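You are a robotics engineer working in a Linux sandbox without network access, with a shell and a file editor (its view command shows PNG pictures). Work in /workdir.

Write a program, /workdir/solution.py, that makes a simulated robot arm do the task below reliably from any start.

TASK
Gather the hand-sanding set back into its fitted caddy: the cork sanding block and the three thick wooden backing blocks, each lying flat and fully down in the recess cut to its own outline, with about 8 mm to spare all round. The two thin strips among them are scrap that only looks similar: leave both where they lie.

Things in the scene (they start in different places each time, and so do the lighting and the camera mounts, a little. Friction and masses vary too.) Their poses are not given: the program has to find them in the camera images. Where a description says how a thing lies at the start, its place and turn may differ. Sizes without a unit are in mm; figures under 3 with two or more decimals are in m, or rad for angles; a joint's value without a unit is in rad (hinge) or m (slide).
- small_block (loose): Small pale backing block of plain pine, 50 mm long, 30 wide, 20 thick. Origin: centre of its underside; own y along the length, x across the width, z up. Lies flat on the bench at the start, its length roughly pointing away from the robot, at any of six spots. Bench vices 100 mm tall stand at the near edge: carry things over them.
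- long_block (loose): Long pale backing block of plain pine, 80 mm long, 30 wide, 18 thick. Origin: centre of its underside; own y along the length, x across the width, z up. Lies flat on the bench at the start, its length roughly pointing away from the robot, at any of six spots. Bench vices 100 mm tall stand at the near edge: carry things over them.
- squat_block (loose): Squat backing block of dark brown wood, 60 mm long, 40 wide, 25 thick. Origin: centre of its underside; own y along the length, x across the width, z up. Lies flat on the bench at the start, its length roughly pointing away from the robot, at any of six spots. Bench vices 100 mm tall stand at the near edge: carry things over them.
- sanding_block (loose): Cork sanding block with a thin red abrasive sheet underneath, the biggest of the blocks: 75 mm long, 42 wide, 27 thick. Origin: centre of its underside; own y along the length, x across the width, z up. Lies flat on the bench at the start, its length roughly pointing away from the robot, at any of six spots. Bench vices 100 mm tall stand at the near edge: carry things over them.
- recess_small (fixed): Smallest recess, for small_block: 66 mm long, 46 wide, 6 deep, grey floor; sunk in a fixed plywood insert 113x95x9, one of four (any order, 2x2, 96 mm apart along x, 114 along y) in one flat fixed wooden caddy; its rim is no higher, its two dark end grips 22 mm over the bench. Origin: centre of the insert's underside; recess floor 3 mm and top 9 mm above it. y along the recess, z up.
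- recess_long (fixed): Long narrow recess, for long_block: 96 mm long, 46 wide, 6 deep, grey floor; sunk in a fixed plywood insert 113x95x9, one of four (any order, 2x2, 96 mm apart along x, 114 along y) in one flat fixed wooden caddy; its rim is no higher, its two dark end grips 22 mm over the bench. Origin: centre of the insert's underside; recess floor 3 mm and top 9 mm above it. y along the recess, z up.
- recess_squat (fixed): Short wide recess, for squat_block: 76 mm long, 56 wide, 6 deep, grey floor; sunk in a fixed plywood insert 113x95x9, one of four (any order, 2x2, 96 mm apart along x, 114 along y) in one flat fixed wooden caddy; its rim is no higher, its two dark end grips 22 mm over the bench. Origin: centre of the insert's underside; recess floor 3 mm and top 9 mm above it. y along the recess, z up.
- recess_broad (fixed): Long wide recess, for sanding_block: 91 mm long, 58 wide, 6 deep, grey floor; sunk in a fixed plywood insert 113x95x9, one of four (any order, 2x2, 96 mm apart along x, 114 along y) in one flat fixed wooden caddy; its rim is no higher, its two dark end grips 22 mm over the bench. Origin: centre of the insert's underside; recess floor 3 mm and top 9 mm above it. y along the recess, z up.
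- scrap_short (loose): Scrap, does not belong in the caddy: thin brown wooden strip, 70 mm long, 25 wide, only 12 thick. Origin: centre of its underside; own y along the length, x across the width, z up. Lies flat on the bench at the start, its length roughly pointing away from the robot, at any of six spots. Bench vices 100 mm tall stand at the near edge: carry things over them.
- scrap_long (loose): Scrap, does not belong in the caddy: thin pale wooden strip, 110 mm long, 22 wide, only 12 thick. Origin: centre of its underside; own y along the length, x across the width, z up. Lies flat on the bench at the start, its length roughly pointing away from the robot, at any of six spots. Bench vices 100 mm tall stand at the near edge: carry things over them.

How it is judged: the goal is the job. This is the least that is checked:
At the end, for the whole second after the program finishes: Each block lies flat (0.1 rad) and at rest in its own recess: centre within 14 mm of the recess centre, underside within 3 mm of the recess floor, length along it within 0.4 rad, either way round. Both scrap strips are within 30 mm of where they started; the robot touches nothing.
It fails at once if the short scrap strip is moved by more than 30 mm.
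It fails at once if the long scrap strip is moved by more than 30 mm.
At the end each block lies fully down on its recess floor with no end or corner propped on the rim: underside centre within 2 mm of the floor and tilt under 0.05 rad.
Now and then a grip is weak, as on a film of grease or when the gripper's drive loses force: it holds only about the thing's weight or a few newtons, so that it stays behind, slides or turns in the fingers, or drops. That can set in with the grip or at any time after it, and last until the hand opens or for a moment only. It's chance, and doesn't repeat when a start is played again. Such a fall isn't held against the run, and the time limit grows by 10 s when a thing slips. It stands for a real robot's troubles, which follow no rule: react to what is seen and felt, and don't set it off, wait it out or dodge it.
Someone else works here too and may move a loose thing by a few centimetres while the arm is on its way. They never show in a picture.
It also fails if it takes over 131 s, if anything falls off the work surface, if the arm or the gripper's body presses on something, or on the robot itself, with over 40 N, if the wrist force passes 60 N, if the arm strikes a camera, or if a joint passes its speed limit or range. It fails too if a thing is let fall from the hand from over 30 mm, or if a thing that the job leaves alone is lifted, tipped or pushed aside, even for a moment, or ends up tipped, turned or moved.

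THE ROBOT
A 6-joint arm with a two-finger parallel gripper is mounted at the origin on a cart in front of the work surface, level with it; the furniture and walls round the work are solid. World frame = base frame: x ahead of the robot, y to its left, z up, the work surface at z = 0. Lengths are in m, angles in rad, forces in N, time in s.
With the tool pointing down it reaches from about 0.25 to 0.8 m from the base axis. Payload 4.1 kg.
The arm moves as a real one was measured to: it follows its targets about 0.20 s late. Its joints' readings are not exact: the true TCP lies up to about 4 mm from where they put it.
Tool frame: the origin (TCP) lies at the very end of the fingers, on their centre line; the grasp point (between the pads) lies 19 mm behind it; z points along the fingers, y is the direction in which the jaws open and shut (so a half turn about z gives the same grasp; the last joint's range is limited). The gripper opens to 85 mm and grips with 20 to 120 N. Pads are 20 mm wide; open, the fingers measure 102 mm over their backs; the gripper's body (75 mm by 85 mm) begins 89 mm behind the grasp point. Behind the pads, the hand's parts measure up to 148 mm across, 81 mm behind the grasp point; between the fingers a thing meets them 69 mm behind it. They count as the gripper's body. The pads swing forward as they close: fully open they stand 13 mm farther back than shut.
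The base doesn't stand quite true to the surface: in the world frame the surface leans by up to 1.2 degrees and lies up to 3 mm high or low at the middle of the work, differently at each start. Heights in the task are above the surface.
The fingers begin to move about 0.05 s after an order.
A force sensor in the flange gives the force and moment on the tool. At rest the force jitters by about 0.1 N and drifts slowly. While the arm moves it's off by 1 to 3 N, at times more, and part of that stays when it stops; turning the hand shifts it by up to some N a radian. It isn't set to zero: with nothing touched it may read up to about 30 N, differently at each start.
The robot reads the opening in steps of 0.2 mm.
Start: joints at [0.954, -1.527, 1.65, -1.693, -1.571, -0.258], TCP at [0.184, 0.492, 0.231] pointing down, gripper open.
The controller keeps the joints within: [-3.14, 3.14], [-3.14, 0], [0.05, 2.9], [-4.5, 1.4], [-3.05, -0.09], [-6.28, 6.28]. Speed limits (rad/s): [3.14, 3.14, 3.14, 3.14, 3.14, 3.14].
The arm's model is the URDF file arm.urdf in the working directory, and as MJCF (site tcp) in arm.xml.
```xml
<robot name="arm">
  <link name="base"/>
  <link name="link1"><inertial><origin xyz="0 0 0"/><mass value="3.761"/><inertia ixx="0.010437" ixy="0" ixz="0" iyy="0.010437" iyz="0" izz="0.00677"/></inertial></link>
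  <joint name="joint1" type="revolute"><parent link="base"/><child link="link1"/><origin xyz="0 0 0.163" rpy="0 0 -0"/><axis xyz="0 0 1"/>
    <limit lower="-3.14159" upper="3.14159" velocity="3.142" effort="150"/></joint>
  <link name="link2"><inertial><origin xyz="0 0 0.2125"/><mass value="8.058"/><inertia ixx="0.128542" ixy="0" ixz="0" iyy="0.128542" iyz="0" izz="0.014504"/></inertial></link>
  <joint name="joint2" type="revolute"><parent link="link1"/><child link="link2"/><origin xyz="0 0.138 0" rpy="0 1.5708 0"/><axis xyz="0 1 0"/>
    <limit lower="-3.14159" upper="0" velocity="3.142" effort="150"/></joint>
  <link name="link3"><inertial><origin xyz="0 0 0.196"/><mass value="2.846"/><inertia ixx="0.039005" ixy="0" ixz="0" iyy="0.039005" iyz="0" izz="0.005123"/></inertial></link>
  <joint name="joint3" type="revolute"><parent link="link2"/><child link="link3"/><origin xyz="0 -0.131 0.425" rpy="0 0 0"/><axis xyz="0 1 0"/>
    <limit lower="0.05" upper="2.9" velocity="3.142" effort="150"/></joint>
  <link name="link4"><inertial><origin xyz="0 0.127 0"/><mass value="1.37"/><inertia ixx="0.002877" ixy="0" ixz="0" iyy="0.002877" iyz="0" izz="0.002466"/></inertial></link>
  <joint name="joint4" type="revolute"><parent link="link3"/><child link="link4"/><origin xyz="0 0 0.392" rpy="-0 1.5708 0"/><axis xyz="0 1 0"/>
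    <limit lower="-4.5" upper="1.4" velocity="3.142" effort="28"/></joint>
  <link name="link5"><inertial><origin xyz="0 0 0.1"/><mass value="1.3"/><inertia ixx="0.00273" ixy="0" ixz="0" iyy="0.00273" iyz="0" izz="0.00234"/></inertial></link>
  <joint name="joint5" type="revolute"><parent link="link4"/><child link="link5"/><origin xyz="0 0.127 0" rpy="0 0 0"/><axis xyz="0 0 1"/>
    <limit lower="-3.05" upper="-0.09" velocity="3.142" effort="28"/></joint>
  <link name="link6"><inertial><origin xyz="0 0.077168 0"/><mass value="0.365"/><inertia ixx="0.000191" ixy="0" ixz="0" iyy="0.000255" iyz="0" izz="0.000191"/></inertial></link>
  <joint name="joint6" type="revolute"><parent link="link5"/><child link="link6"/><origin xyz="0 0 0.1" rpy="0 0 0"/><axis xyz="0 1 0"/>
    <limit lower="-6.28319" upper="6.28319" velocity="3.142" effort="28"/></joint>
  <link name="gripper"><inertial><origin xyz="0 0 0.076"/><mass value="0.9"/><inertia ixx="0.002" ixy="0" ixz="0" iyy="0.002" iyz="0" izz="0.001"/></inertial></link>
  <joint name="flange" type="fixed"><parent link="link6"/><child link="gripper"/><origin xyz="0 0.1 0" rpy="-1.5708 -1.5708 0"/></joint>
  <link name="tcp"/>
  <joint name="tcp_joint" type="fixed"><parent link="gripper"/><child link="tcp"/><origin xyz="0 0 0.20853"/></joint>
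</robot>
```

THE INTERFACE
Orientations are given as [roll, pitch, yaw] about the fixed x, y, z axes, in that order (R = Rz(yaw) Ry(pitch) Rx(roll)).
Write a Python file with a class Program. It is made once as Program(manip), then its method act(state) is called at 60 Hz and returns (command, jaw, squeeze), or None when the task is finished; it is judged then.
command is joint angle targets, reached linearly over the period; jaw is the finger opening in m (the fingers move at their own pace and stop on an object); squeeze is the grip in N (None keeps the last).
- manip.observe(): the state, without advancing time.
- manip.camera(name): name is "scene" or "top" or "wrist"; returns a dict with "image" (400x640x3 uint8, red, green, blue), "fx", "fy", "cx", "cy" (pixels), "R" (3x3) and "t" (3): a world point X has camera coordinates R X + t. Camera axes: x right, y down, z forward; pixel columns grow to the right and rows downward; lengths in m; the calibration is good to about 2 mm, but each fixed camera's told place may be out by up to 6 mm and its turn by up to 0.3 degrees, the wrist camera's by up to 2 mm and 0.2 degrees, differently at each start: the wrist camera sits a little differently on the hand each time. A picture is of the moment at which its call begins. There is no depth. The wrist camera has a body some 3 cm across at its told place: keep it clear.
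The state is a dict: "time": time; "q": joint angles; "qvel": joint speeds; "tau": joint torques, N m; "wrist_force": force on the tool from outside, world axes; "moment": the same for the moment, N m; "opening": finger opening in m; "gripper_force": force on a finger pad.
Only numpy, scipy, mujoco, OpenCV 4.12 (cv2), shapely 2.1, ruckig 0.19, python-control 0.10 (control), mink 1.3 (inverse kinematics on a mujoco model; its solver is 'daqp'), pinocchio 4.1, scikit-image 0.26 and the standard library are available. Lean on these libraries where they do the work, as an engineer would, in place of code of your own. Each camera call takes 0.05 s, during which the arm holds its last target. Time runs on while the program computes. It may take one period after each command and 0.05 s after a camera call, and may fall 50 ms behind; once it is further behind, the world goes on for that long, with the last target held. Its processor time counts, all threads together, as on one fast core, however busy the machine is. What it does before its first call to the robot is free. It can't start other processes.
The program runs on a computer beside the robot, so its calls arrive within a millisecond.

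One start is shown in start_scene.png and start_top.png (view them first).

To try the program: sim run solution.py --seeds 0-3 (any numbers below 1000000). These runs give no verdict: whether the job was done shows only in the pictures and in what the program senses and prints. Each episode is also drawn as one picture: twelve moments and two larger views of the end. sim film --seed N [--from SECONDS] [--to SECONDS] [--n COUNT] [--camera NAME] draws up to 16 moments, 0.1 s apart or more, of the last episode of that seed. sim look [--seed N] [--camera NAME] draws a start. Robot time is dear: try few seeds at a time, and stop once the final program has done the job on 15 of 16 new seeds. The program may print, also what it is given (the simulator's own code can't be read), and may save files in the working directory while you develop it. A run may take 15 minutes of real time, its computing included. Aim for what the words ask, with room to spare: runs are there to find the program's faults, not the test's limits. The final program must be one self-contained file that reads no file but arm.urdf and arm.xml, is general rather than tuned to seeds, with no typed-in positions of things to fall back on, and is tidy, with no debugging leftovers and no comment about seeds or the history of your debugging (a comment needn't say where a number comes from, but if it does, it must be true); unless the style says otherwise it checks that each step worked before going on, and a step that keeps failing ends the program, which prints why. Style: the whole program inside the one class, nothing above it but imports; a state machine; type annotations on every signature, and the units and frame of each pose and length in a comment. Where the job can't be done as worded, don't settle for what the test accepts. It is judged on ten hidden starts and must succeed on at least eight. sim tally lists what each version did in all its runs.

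```bash
cd /workdir; ls -la; cat arm.xml; sim --help; nproc
```

View /workdir/start_scene.png

View /workdir/start_top.png

```text
total 776
drwxr-xr-x  3 agent agent   4096 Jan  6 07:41 .
drwxr-xr-x 23 root  root    4096 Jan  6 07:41 ..
-rw-r--r--  1 agent agent   2854 Jan  1  1970 arm.urdf
-rw-r--r--  1 agent agent   1909 Jan  1  1970 arm.xml
drwxr-xr-x  2 agent agent   4096 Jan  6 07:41 pics
-rw-r--r--  1 agent agent 378599 Jan  1  1970 start_scene.png
-rw-r--r--  1 agent agent 390033 Jan  1  1970 start_top.png
<mujoco model="arm">
  <compiler angle="radian" eulerseq="XYZ"/>
  <worldbody>
    <body name="link1" pos="0 0 0.163" euler="0 0 -0">
      <joint name="joint1" axis="0 0 1" range="-3.14159 3.14159" armature="2.92"/>
      <inertial pos="0 0 0" mass="3.761" fullinertia="0.010437 0.010437 0.00677 0 0 0"/>
      <body name="link2" pos="0 0.138 0" euler="0 1.5708 0">
        <joint name="joint2" axis="0 1 0" range="-3.14159 0" armature="2.92"/>
        <inertial pos="0 0 0.2125" mass="8.058" fullinertia="0.128542 0.128542 0.014504 0 0 0"/>
        <body name="link3" pos="0 -0.131 0.425" euler="0 0 0">
          <joint name="joint3" axis="0 1 0" range="0.05 2.9" armature="2.59"/>
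          <inertial pos="0 0 0.196" mass="2.846" fullinertia="0.039005 0.039005 0.005123 0 0 0"/>
          <body name="link4" pos="0 0 0.392" euler="-0 1.5708 0">
            <joint name="joint4" axis="0 1 0" range="-4.5 1.4" armature="0.303"/>
            <inertial pos="0 0.127 0" mass="1.37" fullinertia="0.002877 0.002877 0.002466 0 0 0"/>
            <body name="link5" pos="0 0.127 0" euler="0 0 0">
              <joint name="joint5" axis="0 0 1" range="-3.05 -0.09" armature="0.298"/>
              <inertial pos="0 0 0.1" mass="1.3" fullinertia="0.00273 0.00273 0.00234 0 0 0"/>
              <body name="link6" pos="0 0 0.1" euler="0 0 0">
                <joint name="joint6" axis="0 1 0" range="-6.28319 6.28319" armature="0.292"/>
                <inertial pos="0 0.077168 0" mass="0.365" fullinertia="0.000191 0.000255 0.000191 0 0 0"/>
                <body name="gripper" pos="0 0.1 0" euler="-1.5708 -1.5708 0">
                  <inertial pos="0 0 0.076" mass="0.9" diaginertia="0.002 0.002 0.001"/>
                  <site name="tcp" pos="0 0 0.20853"/>
                </body>
              </body>
            </body>
          </body>
        </body>
      </body>
    </body>
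  </worldbody>
</mujoco>usage: sim [-h] {run,look,film,tally} ...

positional arguments:
  {run,look,film,tally}

options:
  -h, --help            show this help message and exit
4
```

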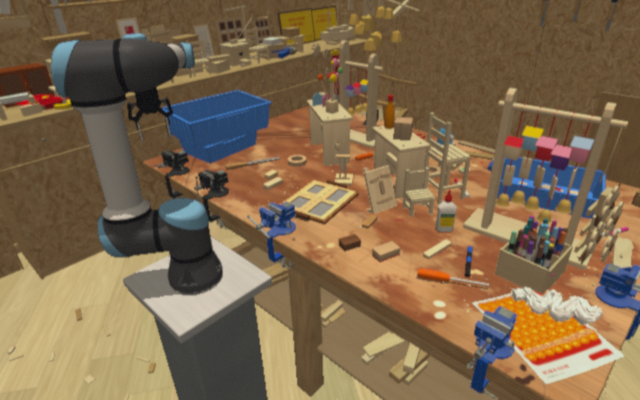

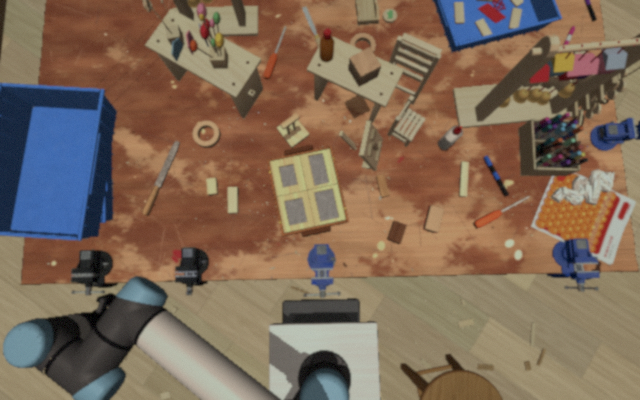

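```bash
cd /workdir; for c in run look film tally; do sim $c --help; done; for s in 1 2 3; do sim look --seed $s --camera top; done; sim look --seed 1 --camera wrist; ls pics; python -V
```

```text
usage: sim run [-h] [--seeds SEEDS] [--film] program

positional arguments:
  program

options:
  -h, --help     show this help message and exit
  --seeds SEEDS
  --film
usage: sim look [-h] [--seed SEED] [--camera CAMERA]

options:
  -h, --help       show this help message and exit
  --seed SEED
  --camera CAMERA
usage: sim film [-h] [--seed SEED] [--from START] [--to STOP] [--n N]
                [--camera CAMERA]

options:
  -h, --help       show this help message and exit
  --seed SEED
  --from START
  --to STOP
  --n N
  --camera CAMERA
usage: sim tally [-h] [program]

positional arguments:
  program

options:
  -h, --help  show this help message and exit
picture: /workdir/pics/look_1.png
picture: /workdir/pics/look_2.png
picture: /workdir/pics/look_3.png
picture: /workdir/pics/look_4.png
look_1.png
look_2.png
look_3.png
look_4.png
Python 3.13.15
```

View /workdir/pics/look_1.png

View /workdir/pics/look_2.png

View /workdir/pics/look_3.png

View /workdir/pics/look_4.png

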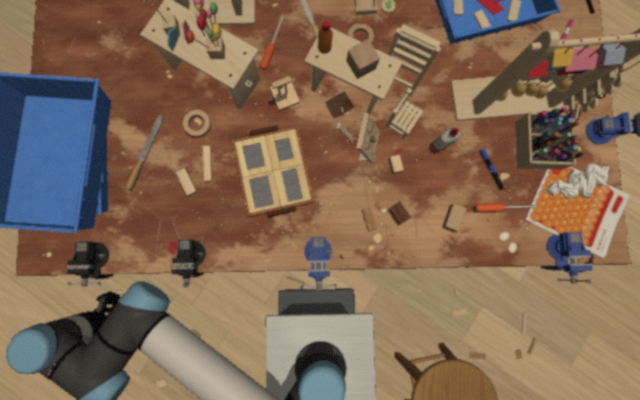

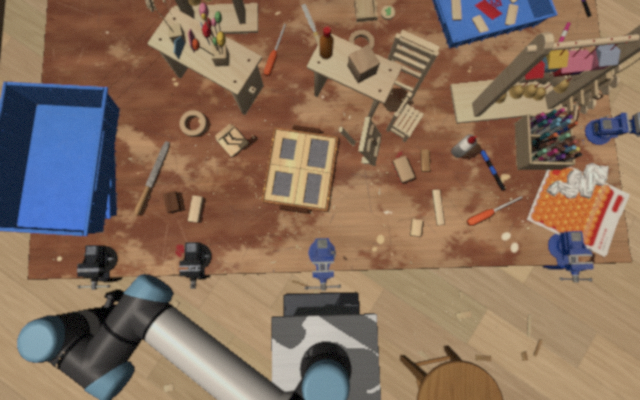

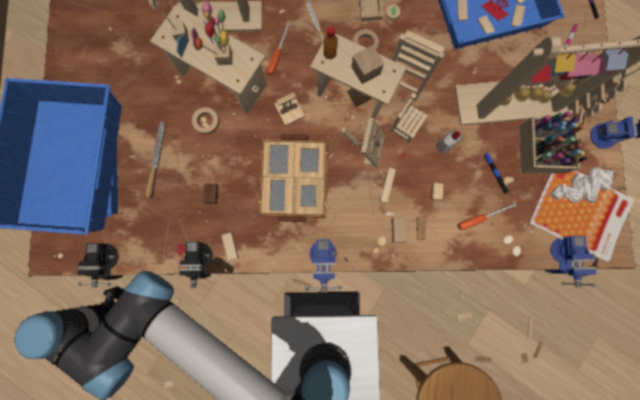

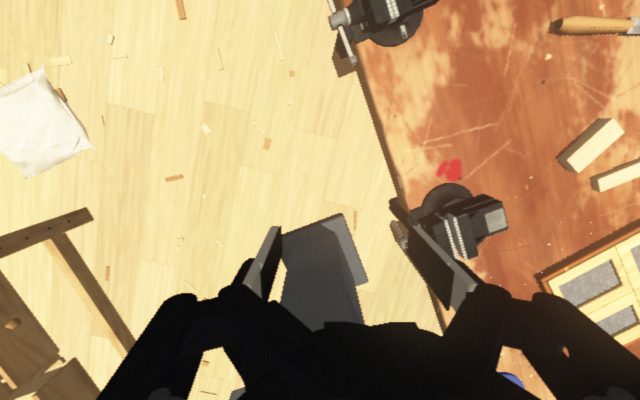

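```bash
cd /workdir; mkdir -p dev data; cat > dev/probe.py <<'E'
import numpy as np, mujoco, pickle
class Program:
    def __init__(s, manip):
        s.m=manip
        M=mujoco.MjModel.from_xml_path('arm.xml'); D=mujoco.MjData(M)
        st=manip.observe(); print(st)
        D.qpos[:]=st['q']; mujoco.mj_kinematics(M,D)
        p=D.site_xpos[0]; R=D.site_xmat[0].reshape(3,3); print(p,R)
        out={}
        for n in ['top','scene','wrist']:
            c=manip.camera(n); out[n]=c
            print(n,{k:v for k,v in c.items() if k!='image'}, -np.array(c['R']).T@c['t'])
        Rc=np.array(c['R']);C=-Rc.T@c['t']
        print('cam in tool',R.T@(C-p),R.T@Rc.T)
        pickle.dump(out,open('data/probe.pkl','wb'))
    def act(s,st): return None
E
sim run dev/probe.py --seeds 0; ls data pics
```

```text
seed 0: ran (1.45 s)
  peaks (forces smoothed over 0.04 s; joint_speed as a share of its limit): {'wrist_N': 0.02, 'joint_speed': 0.0}
  printed:
    {'time': 0.0, 'q': array([ 0.953892, -1.527108,  1.649628, -1.6932  , -1.5708  , -0.258132]), 'qvel': array([ 5.53512441e-04, -5.54905327e-04, -2.10897296e-03, -3.19101448e-05,
           -2.17059296e-03,  1.81209299e-04]), 'tau': array([ 4.54873275e-03, -2.53034963e+01, -2.29020366e+01, -2.55240194e+00,
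           -2.51012890e-02,  1.99554492e-02]), 'wrist_force': array([  3.6901234 ,   6.47630893, -10.80851507]), 'moment': array([ 0.15886557, -0.2095816 , -0.07035891]), 'gripper_force': 0.0, 'opening': 0.085306}
    [0.18434667 0.49154441 0.23114284] [[ 3.51121549e-01  9.36329885e-01 -6.51110749e-05]
     [ 9.36329880e-01 -3.51121554e-01 -1.04291663e-04]
     [-1.20513302e-04 -2.43463947e-05 -9.99999992e-01]]
    top {'fx': 437.4177341028898, 'fy': 437.4177341028898, 'cx': 313.63754618227847, 'cy': 195.5639701062985, 'R': array([[ 0.00260954, -0.99995718, -0.00887829],
           [-0.98688832, -0.00114241, -0.16140053],
           [ 0.16138348,  0.00918306, -0.98684905]]), 't': array([0.03206624, 0.53031739, 1.27050312])} [0.31824215 0.0210036  1.339673  ]
    scene {'fx': 428.7630337393072, 'fy': 428.7630337393072, 'cx': 320.46762128630104, 'cy': 197.1657707714573, 'R': array([[ 0.71239351, -0.70079971, -0.03708449],
           [-0.36699744, -0.3269854 , -0.87085787],
           [ 0.59817085,  0.6340034 , -0.49013398]]), 't': array([-0.3562213 ,  0.22256734,  1.25388261])} [-0.41458465 -0.97182935  0.7951847 ]
    wrist {'fx': 276.2053092488085, 'fy': 276.2053092488085, 'cx': 320.06132636194553, 'cy': 196.39043109699531, 'R': array([[ 9.36568628e-01, -3.50483916e-01, -4.80152615e-04],
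           [-3.39747029e-01, -9.08212147e-01,  2.44382185e-01],
           [-8.60881055e-02, -2.28717557e-01, -9.69678873e-01]]), 't': array([0.01753495, 0.47648279, 0.55281654])} [0.19305186 0.56533202 0.41961903]
    cam in tool [ 0.07212341 -0.01776208 -0.18848446] [[ 6.80922590e-04 -9.69708125e-01 -2.44265612e-01]
     [ 9.99999664e-01  7.71614047e-04 -2.75593642e-04]
     [ 4.55724171e-04 -2.44265343e-01  9.69708325e-01]]
1 run
data:
probe.pkl

pics:
look_1.png
look_2.png
look_3.png
look_4.png
```

```bash
cd /workdir; cat > dev/rect.py <<'E'
import numpy as np, cv2, pickle
def rect(c,z=0,x0=0.25,x1=0.95,y0=-0.65,y1=0.65,res=0.001):
    xs=np.arange(x1,x0,-res); ys=np.arange(y1,y0,-res)
    X,Y=np.meshgrid(xs,ys,indexing='ij')
    P=np.stack([X,Y,np.full_like(X,z)],-1)@np.array(c['R']).T+c['t']
    u=c['fx']*P[...,0]/P[...,2]+c['cx'];v=c['fy']*P[...,1]/P[...,2]+c['cy']
    return cv2.remap(c['image'],u.astype('f4'),v.astype('f4'),cv2.INTER_CUBIC)
if __name__=='__main__':
    o=pickle.load(open('data/probe.pkl','rb'))
    ims=[]
    for n in ['top','scene']:
        im=rect(o[n])[...,::-1].copy()
        for x in np.arange(.3,.95,.1):
            cv2.putText(im,f'{x:.1f}',(0,int((.95-x)*1000)),0,.5,(255,255,255))
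            for y in np.arange(-.6,.65,.1):
                cv2.circle(im,(int((.65-y)*1000),int((.95-x)*1000)),2,(0,255,0),-1)
                cv2.putText(im,f'{y:.1f}',(int((.65-y)*1000),15),0,.5,(255,255,255))
        ims.append(im)
    cv2.imwrite('data/r.png',np.vstack(ims))
E
python dev/rect.py
```

View /workdir/data/r.png

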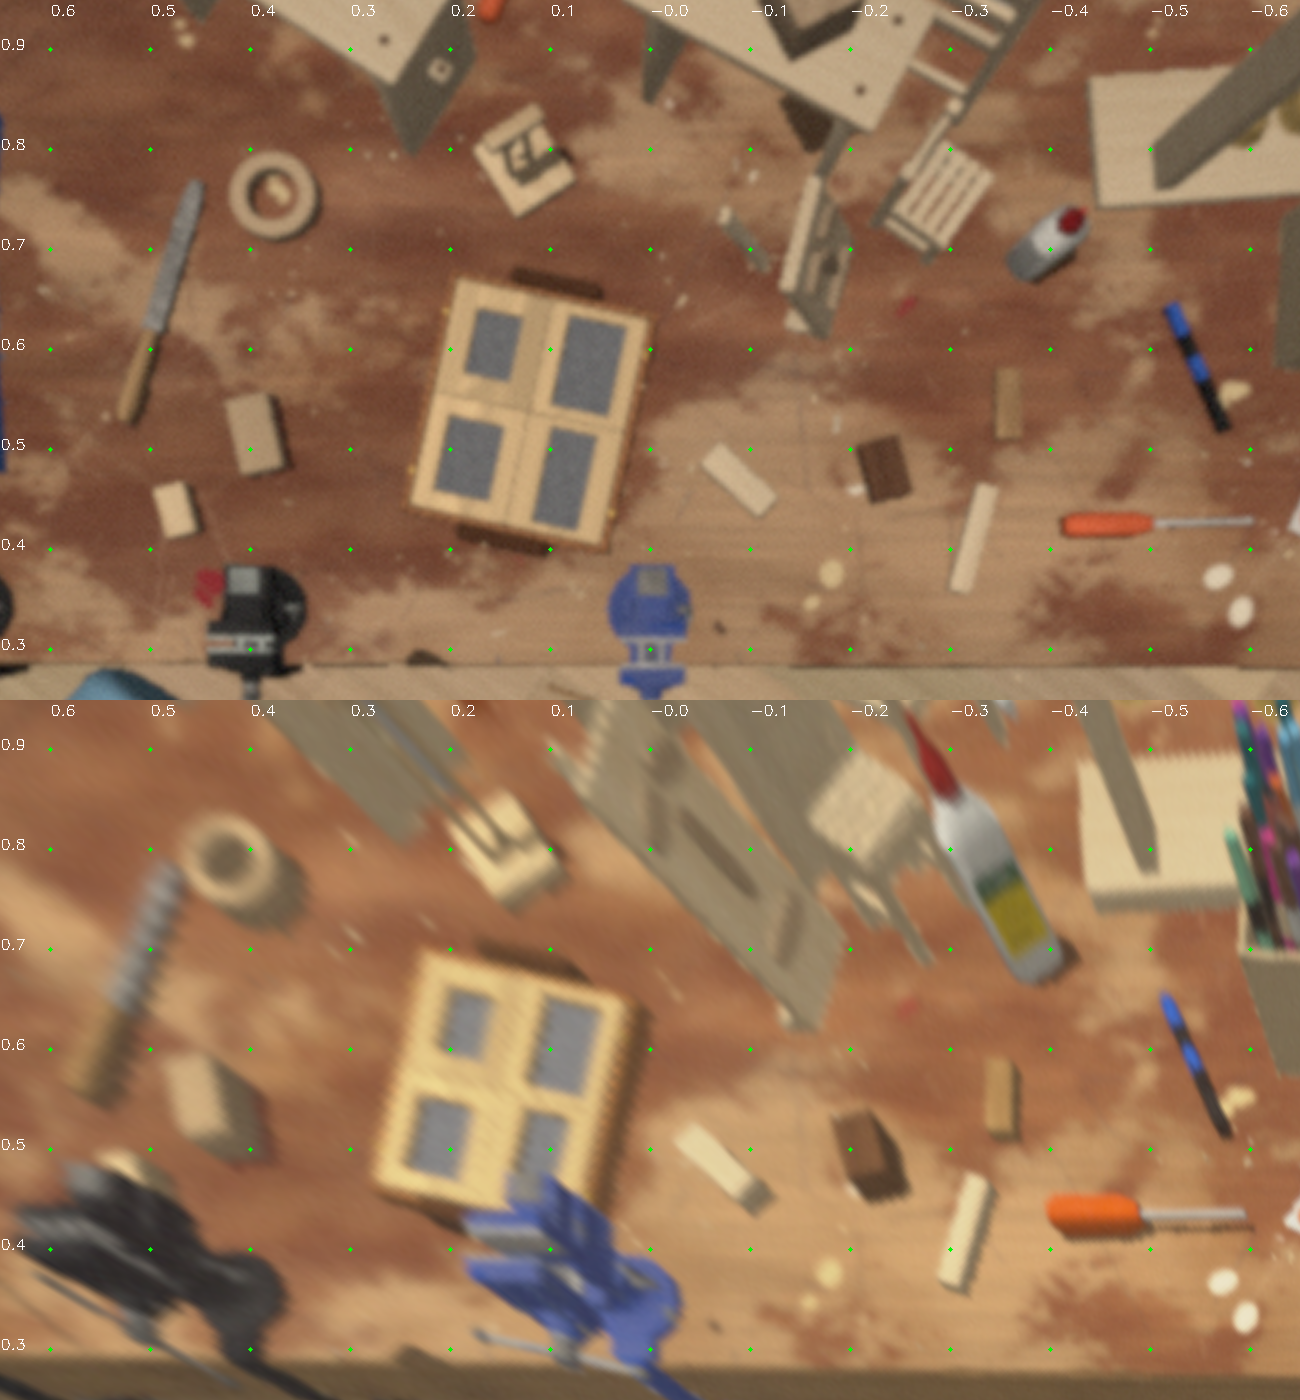

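```bash
cd /workdir; cat > dev/survey.py <<'E'
import numpy as np, mujoco, pickle, time
from scipy.spatial.transform import Rotation as Rot
class Program:
    def __init__(s, manip):
        s.m=manip
        s.M=mujoco.MjModel.from_xml_path('arm.xml'); s.D=mujoco.MjData(s.M)
        s.st=manip.observe(); s.q=s.st['q'].copy(); s.g=s.run(); s.out=[]; s.log=[]
    def fk(s,q):
        s.D.qpos[:]=q; mujoco.mj_kinematics(s.M,s.D); mujoco.mj_comPos(s.M,s.D)
        return s.D.site_xpos[0].copy(), s.D.site_xmat[0].reshape(3,3).copy()
    def ik(s,p,yaw):
        R=Rot.from_euler('xyz',[np.pi,0,yaw]).as_matrix(); q=s.q.copy()
        for i in range(4):
            a,B=s.fk(q); J=np.zeros((6,6)); mujoco.mj_jacSite(s.M,s.D,J[:3],J[3:],0)
            q+=np.linalg.solve(J,np.r_[p-a,Rot.from_matrix(R@B.T).as_rotvec()])
        return q
    def move(s,g,T):
        a=s.pose.copy(); g=np.array(g); n=int(T*60)
        for i in range(1,n+1):
            u=i/n; u=u**3*(10-15*u+6*u*u); s.pose=a+(g-a)*u
            s.q=s.ik(s.pose[:3],s.pose[3]); yield
        for i in range(30): yield
    def snap(s,n):
        st=s.m.observe(); c=s.m.camera(n); c['name']=n; c['q']=st['q']; c['pose']=s.pose.copy(); s.out.append(c)
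    def run(s):
        p,R=s.fk(s.q); s.pose=np.r_[p,np.arctan2(R[1,0],R[0,0])]
        s.snap('top'); s.snap('scene')
        yield from s.move([.48,.36,.24,np.pi],2.2); s.snap('wrist')
        for y in [.18,0,-.18,-.36]:
            yield from s.move([.48,y,.24,np.pi],.9); s.snap('wrist')
        for y in [-.33,-.18,.1,.36]:
            yield from s.move([.49,y,.14,np.pi],1.1); s.snap('wrist')
        pickle.dump((s.out,s.log),open('data/survey_%d.pkl'%int(abs(s.out[0]['t'][0])*1e6),'wb')); print(int(abs(s.out[0]['t'][0])*1e6))
    def act(s,st):
        s.st=st; s.log.append((st,s.q.copy()))
        try: next(s.g)
        except StopIteration: return None
        return s.q,0.085,None
E
sim run dev/survey.py --seeds 0-3; ls data pics
```

```text
seed 0: ran (16.55 s)
  peaks (forces smoothed over 0.04 s; joint_speed as a share of its limit): {'wrist_N': 1.41, 'joint_speed': 0.65}
  printed:
    32066
seed 1: ran (16.55 s)
  peaks (forces smoothed over 0.04 s; joint_speed as a share of its limit): {'wrist_N': 1.41, 'joint_speed': 0.65}
  printed:
    25812
seed 2: ran (16.55 s)
  peaks (forces smoothed over 0.04 s; joint_speed as a share of its limit): {'wrist_N': 1.42, 'joint_speed': 0.65}; upsets: ['small_block was moved 19 mm at 9.6 s']
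  printed:
    36551
seed 3: ran (16.55 s)
  peaks (forces smoothed over 0.04 s; joint_speed as a share of its limit): {'wrist_N': 1.41, 'joint_speed': 0.65}; upsets: ['small_block was moved 25 mm at 7.5 s']
  printed:
    27195
seed 0 drawn, picture: /workdir/pics/film_5_0.png
seed 1 drawn, picture: /workdir/pics/film_5_1.png
seed 2 drawn, picture: /workdir/pics/film_5_2.png
seed 3 drawn, picture: /workdir/pics/film_5_3.png
4 run
data:
probe.pkl
r.png
survey_25812.pkl
survey_27195.pkl
survey_32066.pkl
survey_36551.pkl

pics:
film_5_0.png
film_5_1.png
film_5_2.png
film_5_3.png
look_1.png
look_2.png
look_3.png
look_4.png
```

```bash
cd /workdir; cat > dev/mont.py <<'E'
import pickle,sys,cv2,numpy as np
o,_=pickle.load(open(sys.argv[1],'rb'))
ims=[c['image'][...,::-1] for c in o[2:]]
cv2.imwrite(sys.argv[2],np.vstack([np.hstack(ims[i:i+3]) for i in (0,3,6)]))
E
python dev/mont.py data/survey_32066.pkl data/m0.png; python dev/mont.py data/survey_27195.pkl data/m3.png
```

View /workdir/data/m0.png

View /workdir/data/m3.png

View /workdir/pics/film_5_3.png

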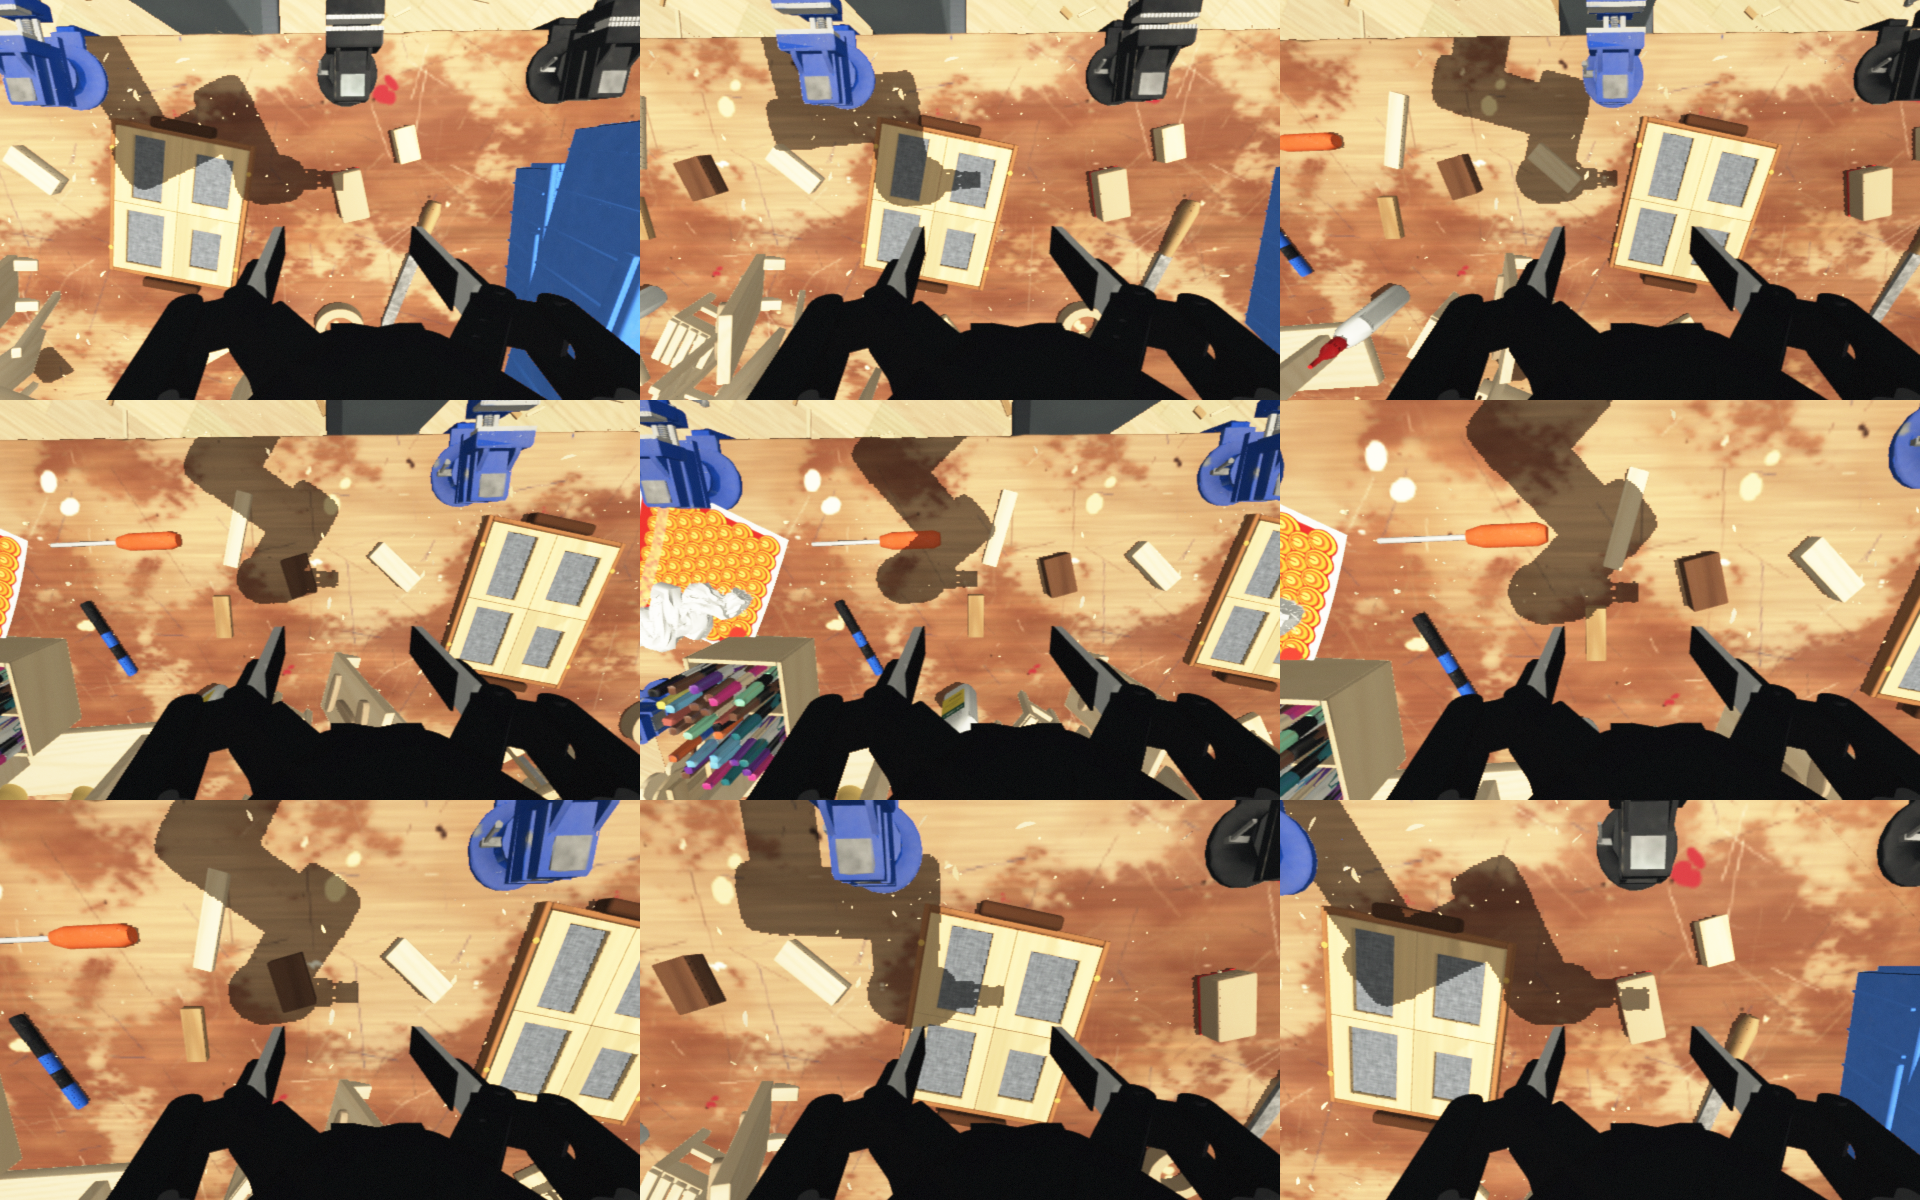

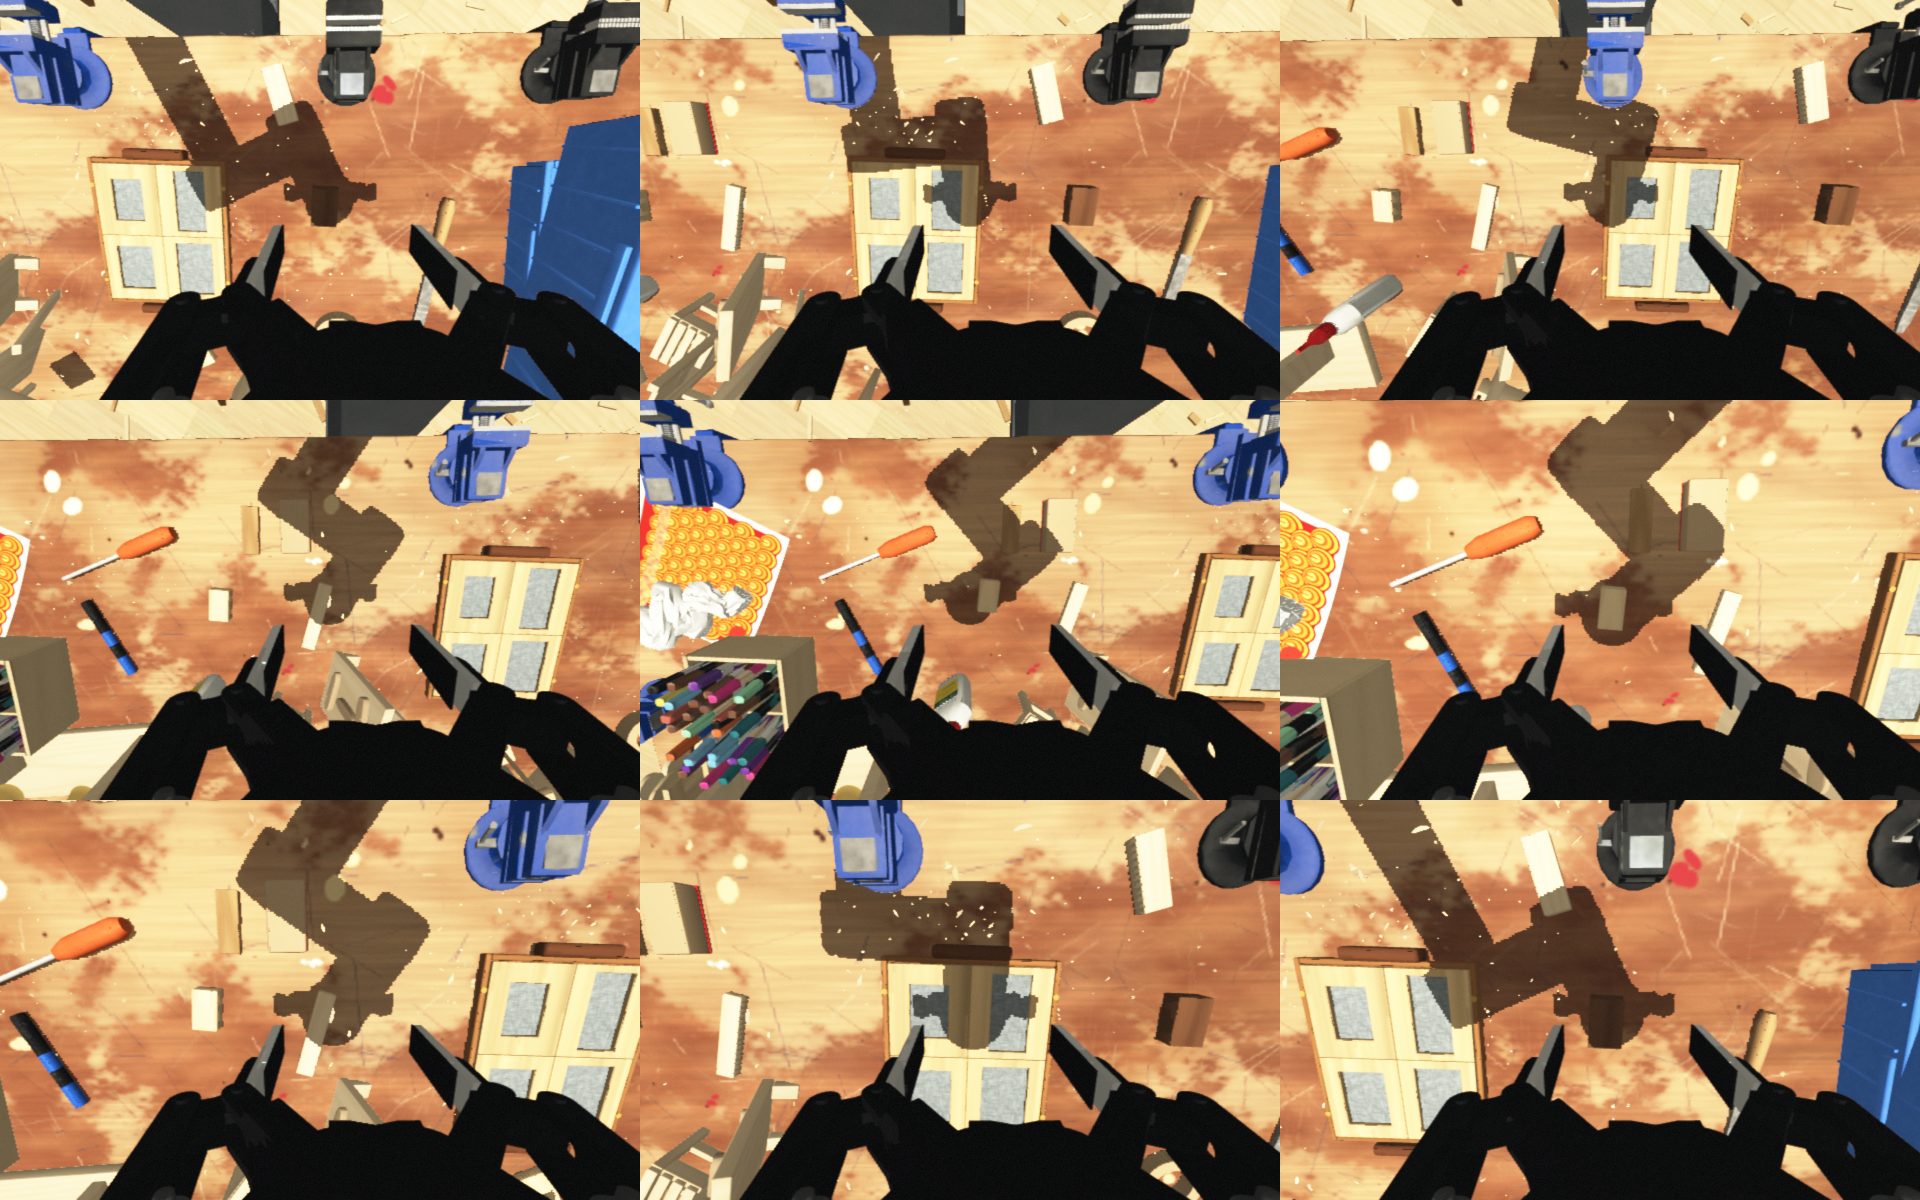

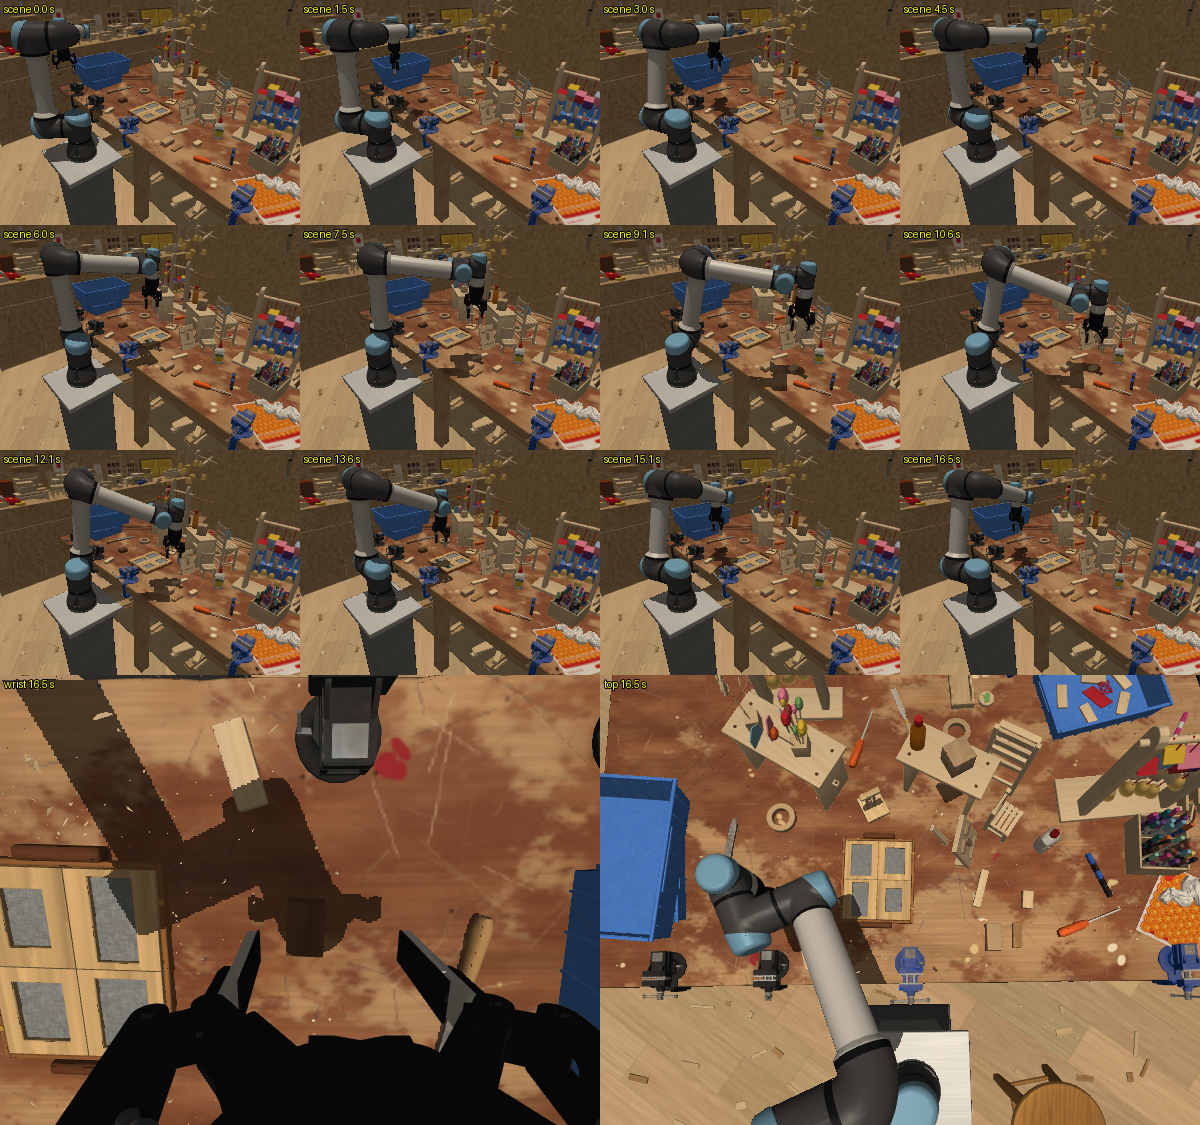

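```bash
cd /workdir; cat > dev/an.py <<'E'
import pickle,glob,cv2,numpy as np,sys
sys.path.insert(0,'dev')
from rect import rect
import matplotlib
E
python -c "import matplotlib" ; cat > dev/an.py <<'E'
import pickle,glob,cv2,numpy as np,sys,mujoco
from scipy.optimize import least_squares
from rect import rect
o,log=pickle.load(open('data/survey_32066.pkl','rb'))
t=np.array([l[0]['time'] for l in log]);q=np.array([l[0]['q'] for l in log]);c=np.array([l[1] for l in log]);F=np.array([l[0]['wrist_force'] for l in log])
for i in range(160,252,4): print(round(t[i],3),np.round(c[i,0],4),np.round(q[i,0],4),np.round(q[i]-c[i],4),F[i].round(1))
for f in sorted(glob.glob('data/survey*')):
    o,_=pickle.load(open(f,'rb'))
    for vs in (o[2:7],o[7:9]):
      P=[];E=[]
      for a,b in zip(vs,vs[1:]):
        def hp(v):
            g=np.log(cv2.cvtColor(rect(v,x0=.28,x1=.68,res=.0015),cv2.COLOR_RGB2GRAY).astype('f4')+10); return np.clip(128+400*(g-cv2.GaussianBlur(g,(0,0),4)),0,255).astype('u1')
        A,B=hp(a),hp(b)
        p=cv2.goodFeaturesToTrack(A,800,.001,8); p2,s,_=cv2.calcOpticalFlowPyrLK(A,B,p,None,winSize=(17,17),maxLevel=1); p3,s2,_=cv2.calcOpticalFlowPyrLK(B,A,p2,None,winSize=(17,17),maxLevel=1)
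        k=(s&s2).ravel().astype(bool)&(np.linalg.norm(p3-p,axis=2).ravel()<.3)
        w=lambda p:np.c_[.68-p[k,0,1]*.0015,.65-p[k,0,0]*.0015]
        Ca,Cb=[-v['R'].T@v['t'] for v in (a,b)]
        ga,gb=w(p),w(p2); sa=(Ca[:2]-ga)/Ca[2]; sb=(Cb[:2]-gb)/Cb[2]
        d=sa-sb; z=((gb-ga)*d).sum(1)/(d*d).sum(1); e=(gb-ga-d*z[:,None])[:,0]
        kk=(abs(e)<.002)&(abs(z)<.025)
        P.append(np.c_[ga+sa*z[:,None],z][kk]); E.append(e[kk])
      A=np.vstack(P); r=least_squares(lambda p:(A[:,0]-.5)*p[0]+A[:,1]*p[1]+p[2]-A[:,2],[0,0,0],loss='cauchy',f_scale=.001)
      print(f,len(A),(r.x*1000).round(1),'mad',np.median(abs(r.fun))*1000,[ (round(np.median(e)*1000,2),round(1000*np.median(p[:,2]-((p[:,0]-.5)*r.x[0]+p[:,1]*r.x[1]+r.x[2])),2)) for e,p in zip(E,P)])
E
python dev/an.py | sed 's/np.float64//g'
python - <<'E'
import pickle,cv2,numpy as np
o=pickle.load(open('/workdir/data/probe.pkl','rb'))
a=cv2.resize(o['scene']['image'][130:290,320:480,::-1],None,fx=5,fy=5,interpolation=cv2.INTER_CUBIC)
b=cv2.resize(o['top']['image'][80:240,320:480,::-1],None,fx=5,fy=5,interpolation=cv2.INTER_CUBIC)
cv2.imwrite('/workdir/data/r.png',np.hstack([a,b]))
E
```

View /workdir/data/r.png

```text
2.767 0.4183 0.4183 [ 0.     -0.0001  0.0001 -0.     -0.      0.0004] [ -3.7  -0.3 -11.5]
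2.883 0.4181 0.4183 [ 0.0002  0.0001 -0.0001  0.      0.      0.0002] [ -3.9  -0.7 -11.4]
2.95 0.415 0.4183 [ 0.0033  0.003  -0.0037  0.0007  0.      0.0033] [ -3.8  -0.5 -11.4]
3.017 0.4049 0.4177 [ 0.0128  0.0117 -0.0144  0.0027  0.      0.0127] [ -4.1  -0.8 -11.1]
3.083 0.3858 0.4149 [ 0.0291  0.0261 -0.0318  0.0058  0.0001  0.029 ] [ -2.8   1.  -11.2]
3.15 0.3573 0.4076 [ 0.0503  0.0433 -0.0521  0.0089  0.0001  0.0499] [ -3.6   0.4 -11.8]
3.217 0.3205 0.3938 [ 0.0733  0.0597 -0.0707  0.0111  0.0001  0.0726] [ -4.3  -0.1 -10.1]
3.283 0.2778 0.3724 [ 0.0945  0.0721 -0.0837  0.0118  0.0002  0.0939] [ -3.4   0.6 -11.3]
3.35 0.2326 0.3434 [ 1.108e-01  7.830e-02 -8.900e-02  1.090e-02  1.000e-04  1.102e-01] [ -4.5  -1.5 -10.8]
3.417 0.1889 0.3081 [ 1.192e-01  7.760e-02 -8.640e-02  8.900e-03  1.000e-04  1.187e-01] [ -5.7  -0.4 -10.3]
3.483 0.1508 0.2686 [ 0.1178  0.0708 -0.0773  0.0066  0.      0.1174] [ -3.8   1.2 -11.7]
3.55 0.1218 0.2282 [ 0.1064  0.0594 -0.0638  0.0045 -0.      0.1062] [ -3.4  -2.1 -12.6]
3.617 0.1036 0.19 [ 0.0864  0.0455 -0.0483  0.0028 -0.0001  0.0866] [ -4.5  -2.2 -12.9]
3.683 0.0956 0.1574 [ 0.0618  0.0312 -0.033   0.0017 -0.0001  0.0622] [ -3.8  -1.7 -10.8]
3.75 0.0943 0.1325 [ 0.0382  0.019  -0.0201  0.001  -0.0001  0.0388] [ -4.1  -1.3 -11.9]
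3.817 0.0943 0.1158 [ 0.0215  0.0106 -0.0113  0.0005 -0.0001  0.0222] [ -2.5  -1.7 -11. ]
3.883 0.0943 0.106 [ 0.0117  0.0058 -0.0062  0.0003 -0.0001  0.0123] [ -3.4  -1.3 -11.2]
3.95 0.0943 0.1005 [ 0.0062  0.003  -0.0033  0.0002 -0.      0.0066] [ -4.3  -0.2 -11.3]
4.017 0.0943 0.0976 [ 0.0033  0.0016 -0.0017  0.0001 -0.      0.0035] [ -4.6   0.4 -10.8]
4.083 0.0943 0.096 [ 0.0017  0.0008 -0.0009  0.0001 -0.      0.0019] [ -4.1  -0.1 -11. ]
4.15 0.0943 0.0952 [ 0.0009  0.0004 -0.0005  0.     -0.      0.001 ] [ -4.2   0.2 -11. ]
4.217 0.0943 0.0948 [ 0.0005  0.0002 -0.0002  0.     -0.      0.0005] [ -3.7   0.2 -10.8]
4.333 0.0941 0.0945 [ 0.0003  0.0001 -0.0002 -0.     -0.      0.0003] [ -3.9   0.2 -11.1]
data/survey_25812.pkl 881 [-14.5   0.3   2.8] mad 0.605635047692728 [((-1.78), (0.56)), ((-1.59), (0.42)), ((-1.49), (-0.14)), ((-1.61), (-0.02))]
data/survey_25812.pkl 169 [-14.4   0.5   2.7] mad 0.22917303312249762 [((1.32), (0.01))]
data/survey_27195.pkl 688 [21.6  6.2  0. ] mad 0.6098325949651697 [((-1.66), (0.19)), ((-1.4), (0.48)), ((-1.33), (-0.22)), ((-1.47), (-0.06))]
data/survey_27195.pkl 131 [22.7  6.6  0.1] mad 0.3832913865291412 [((1.21), (0.0))]
data/survey_32066.pkl 698 [ 1.2 10.1  5.1] mad 0.9763859161805483 [((-1.76), (1.02)), ((-1.63), (0.48)), ((-1.51), (0.36)), ((-1.63), (-0.37))]
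data/survey_32066.pkl 149 [2.  8.4 4.1] mad 0.38814139494486644 [((1.36), (-0.02))]
data/survey_36551.pkl 859 [ 3.8 17.1  1.1] mad 0.7478554097796707 [((-1.25), (-0.24)), ((-1.05), (0.06)), ((-0.96), (0.48)), ((-1.11), (0.68))]
data/survey_36551.pkl 160 [ 5.  20.1  2.2] mad 0.27011368869568847 [((0.96), (-0.01))]
```

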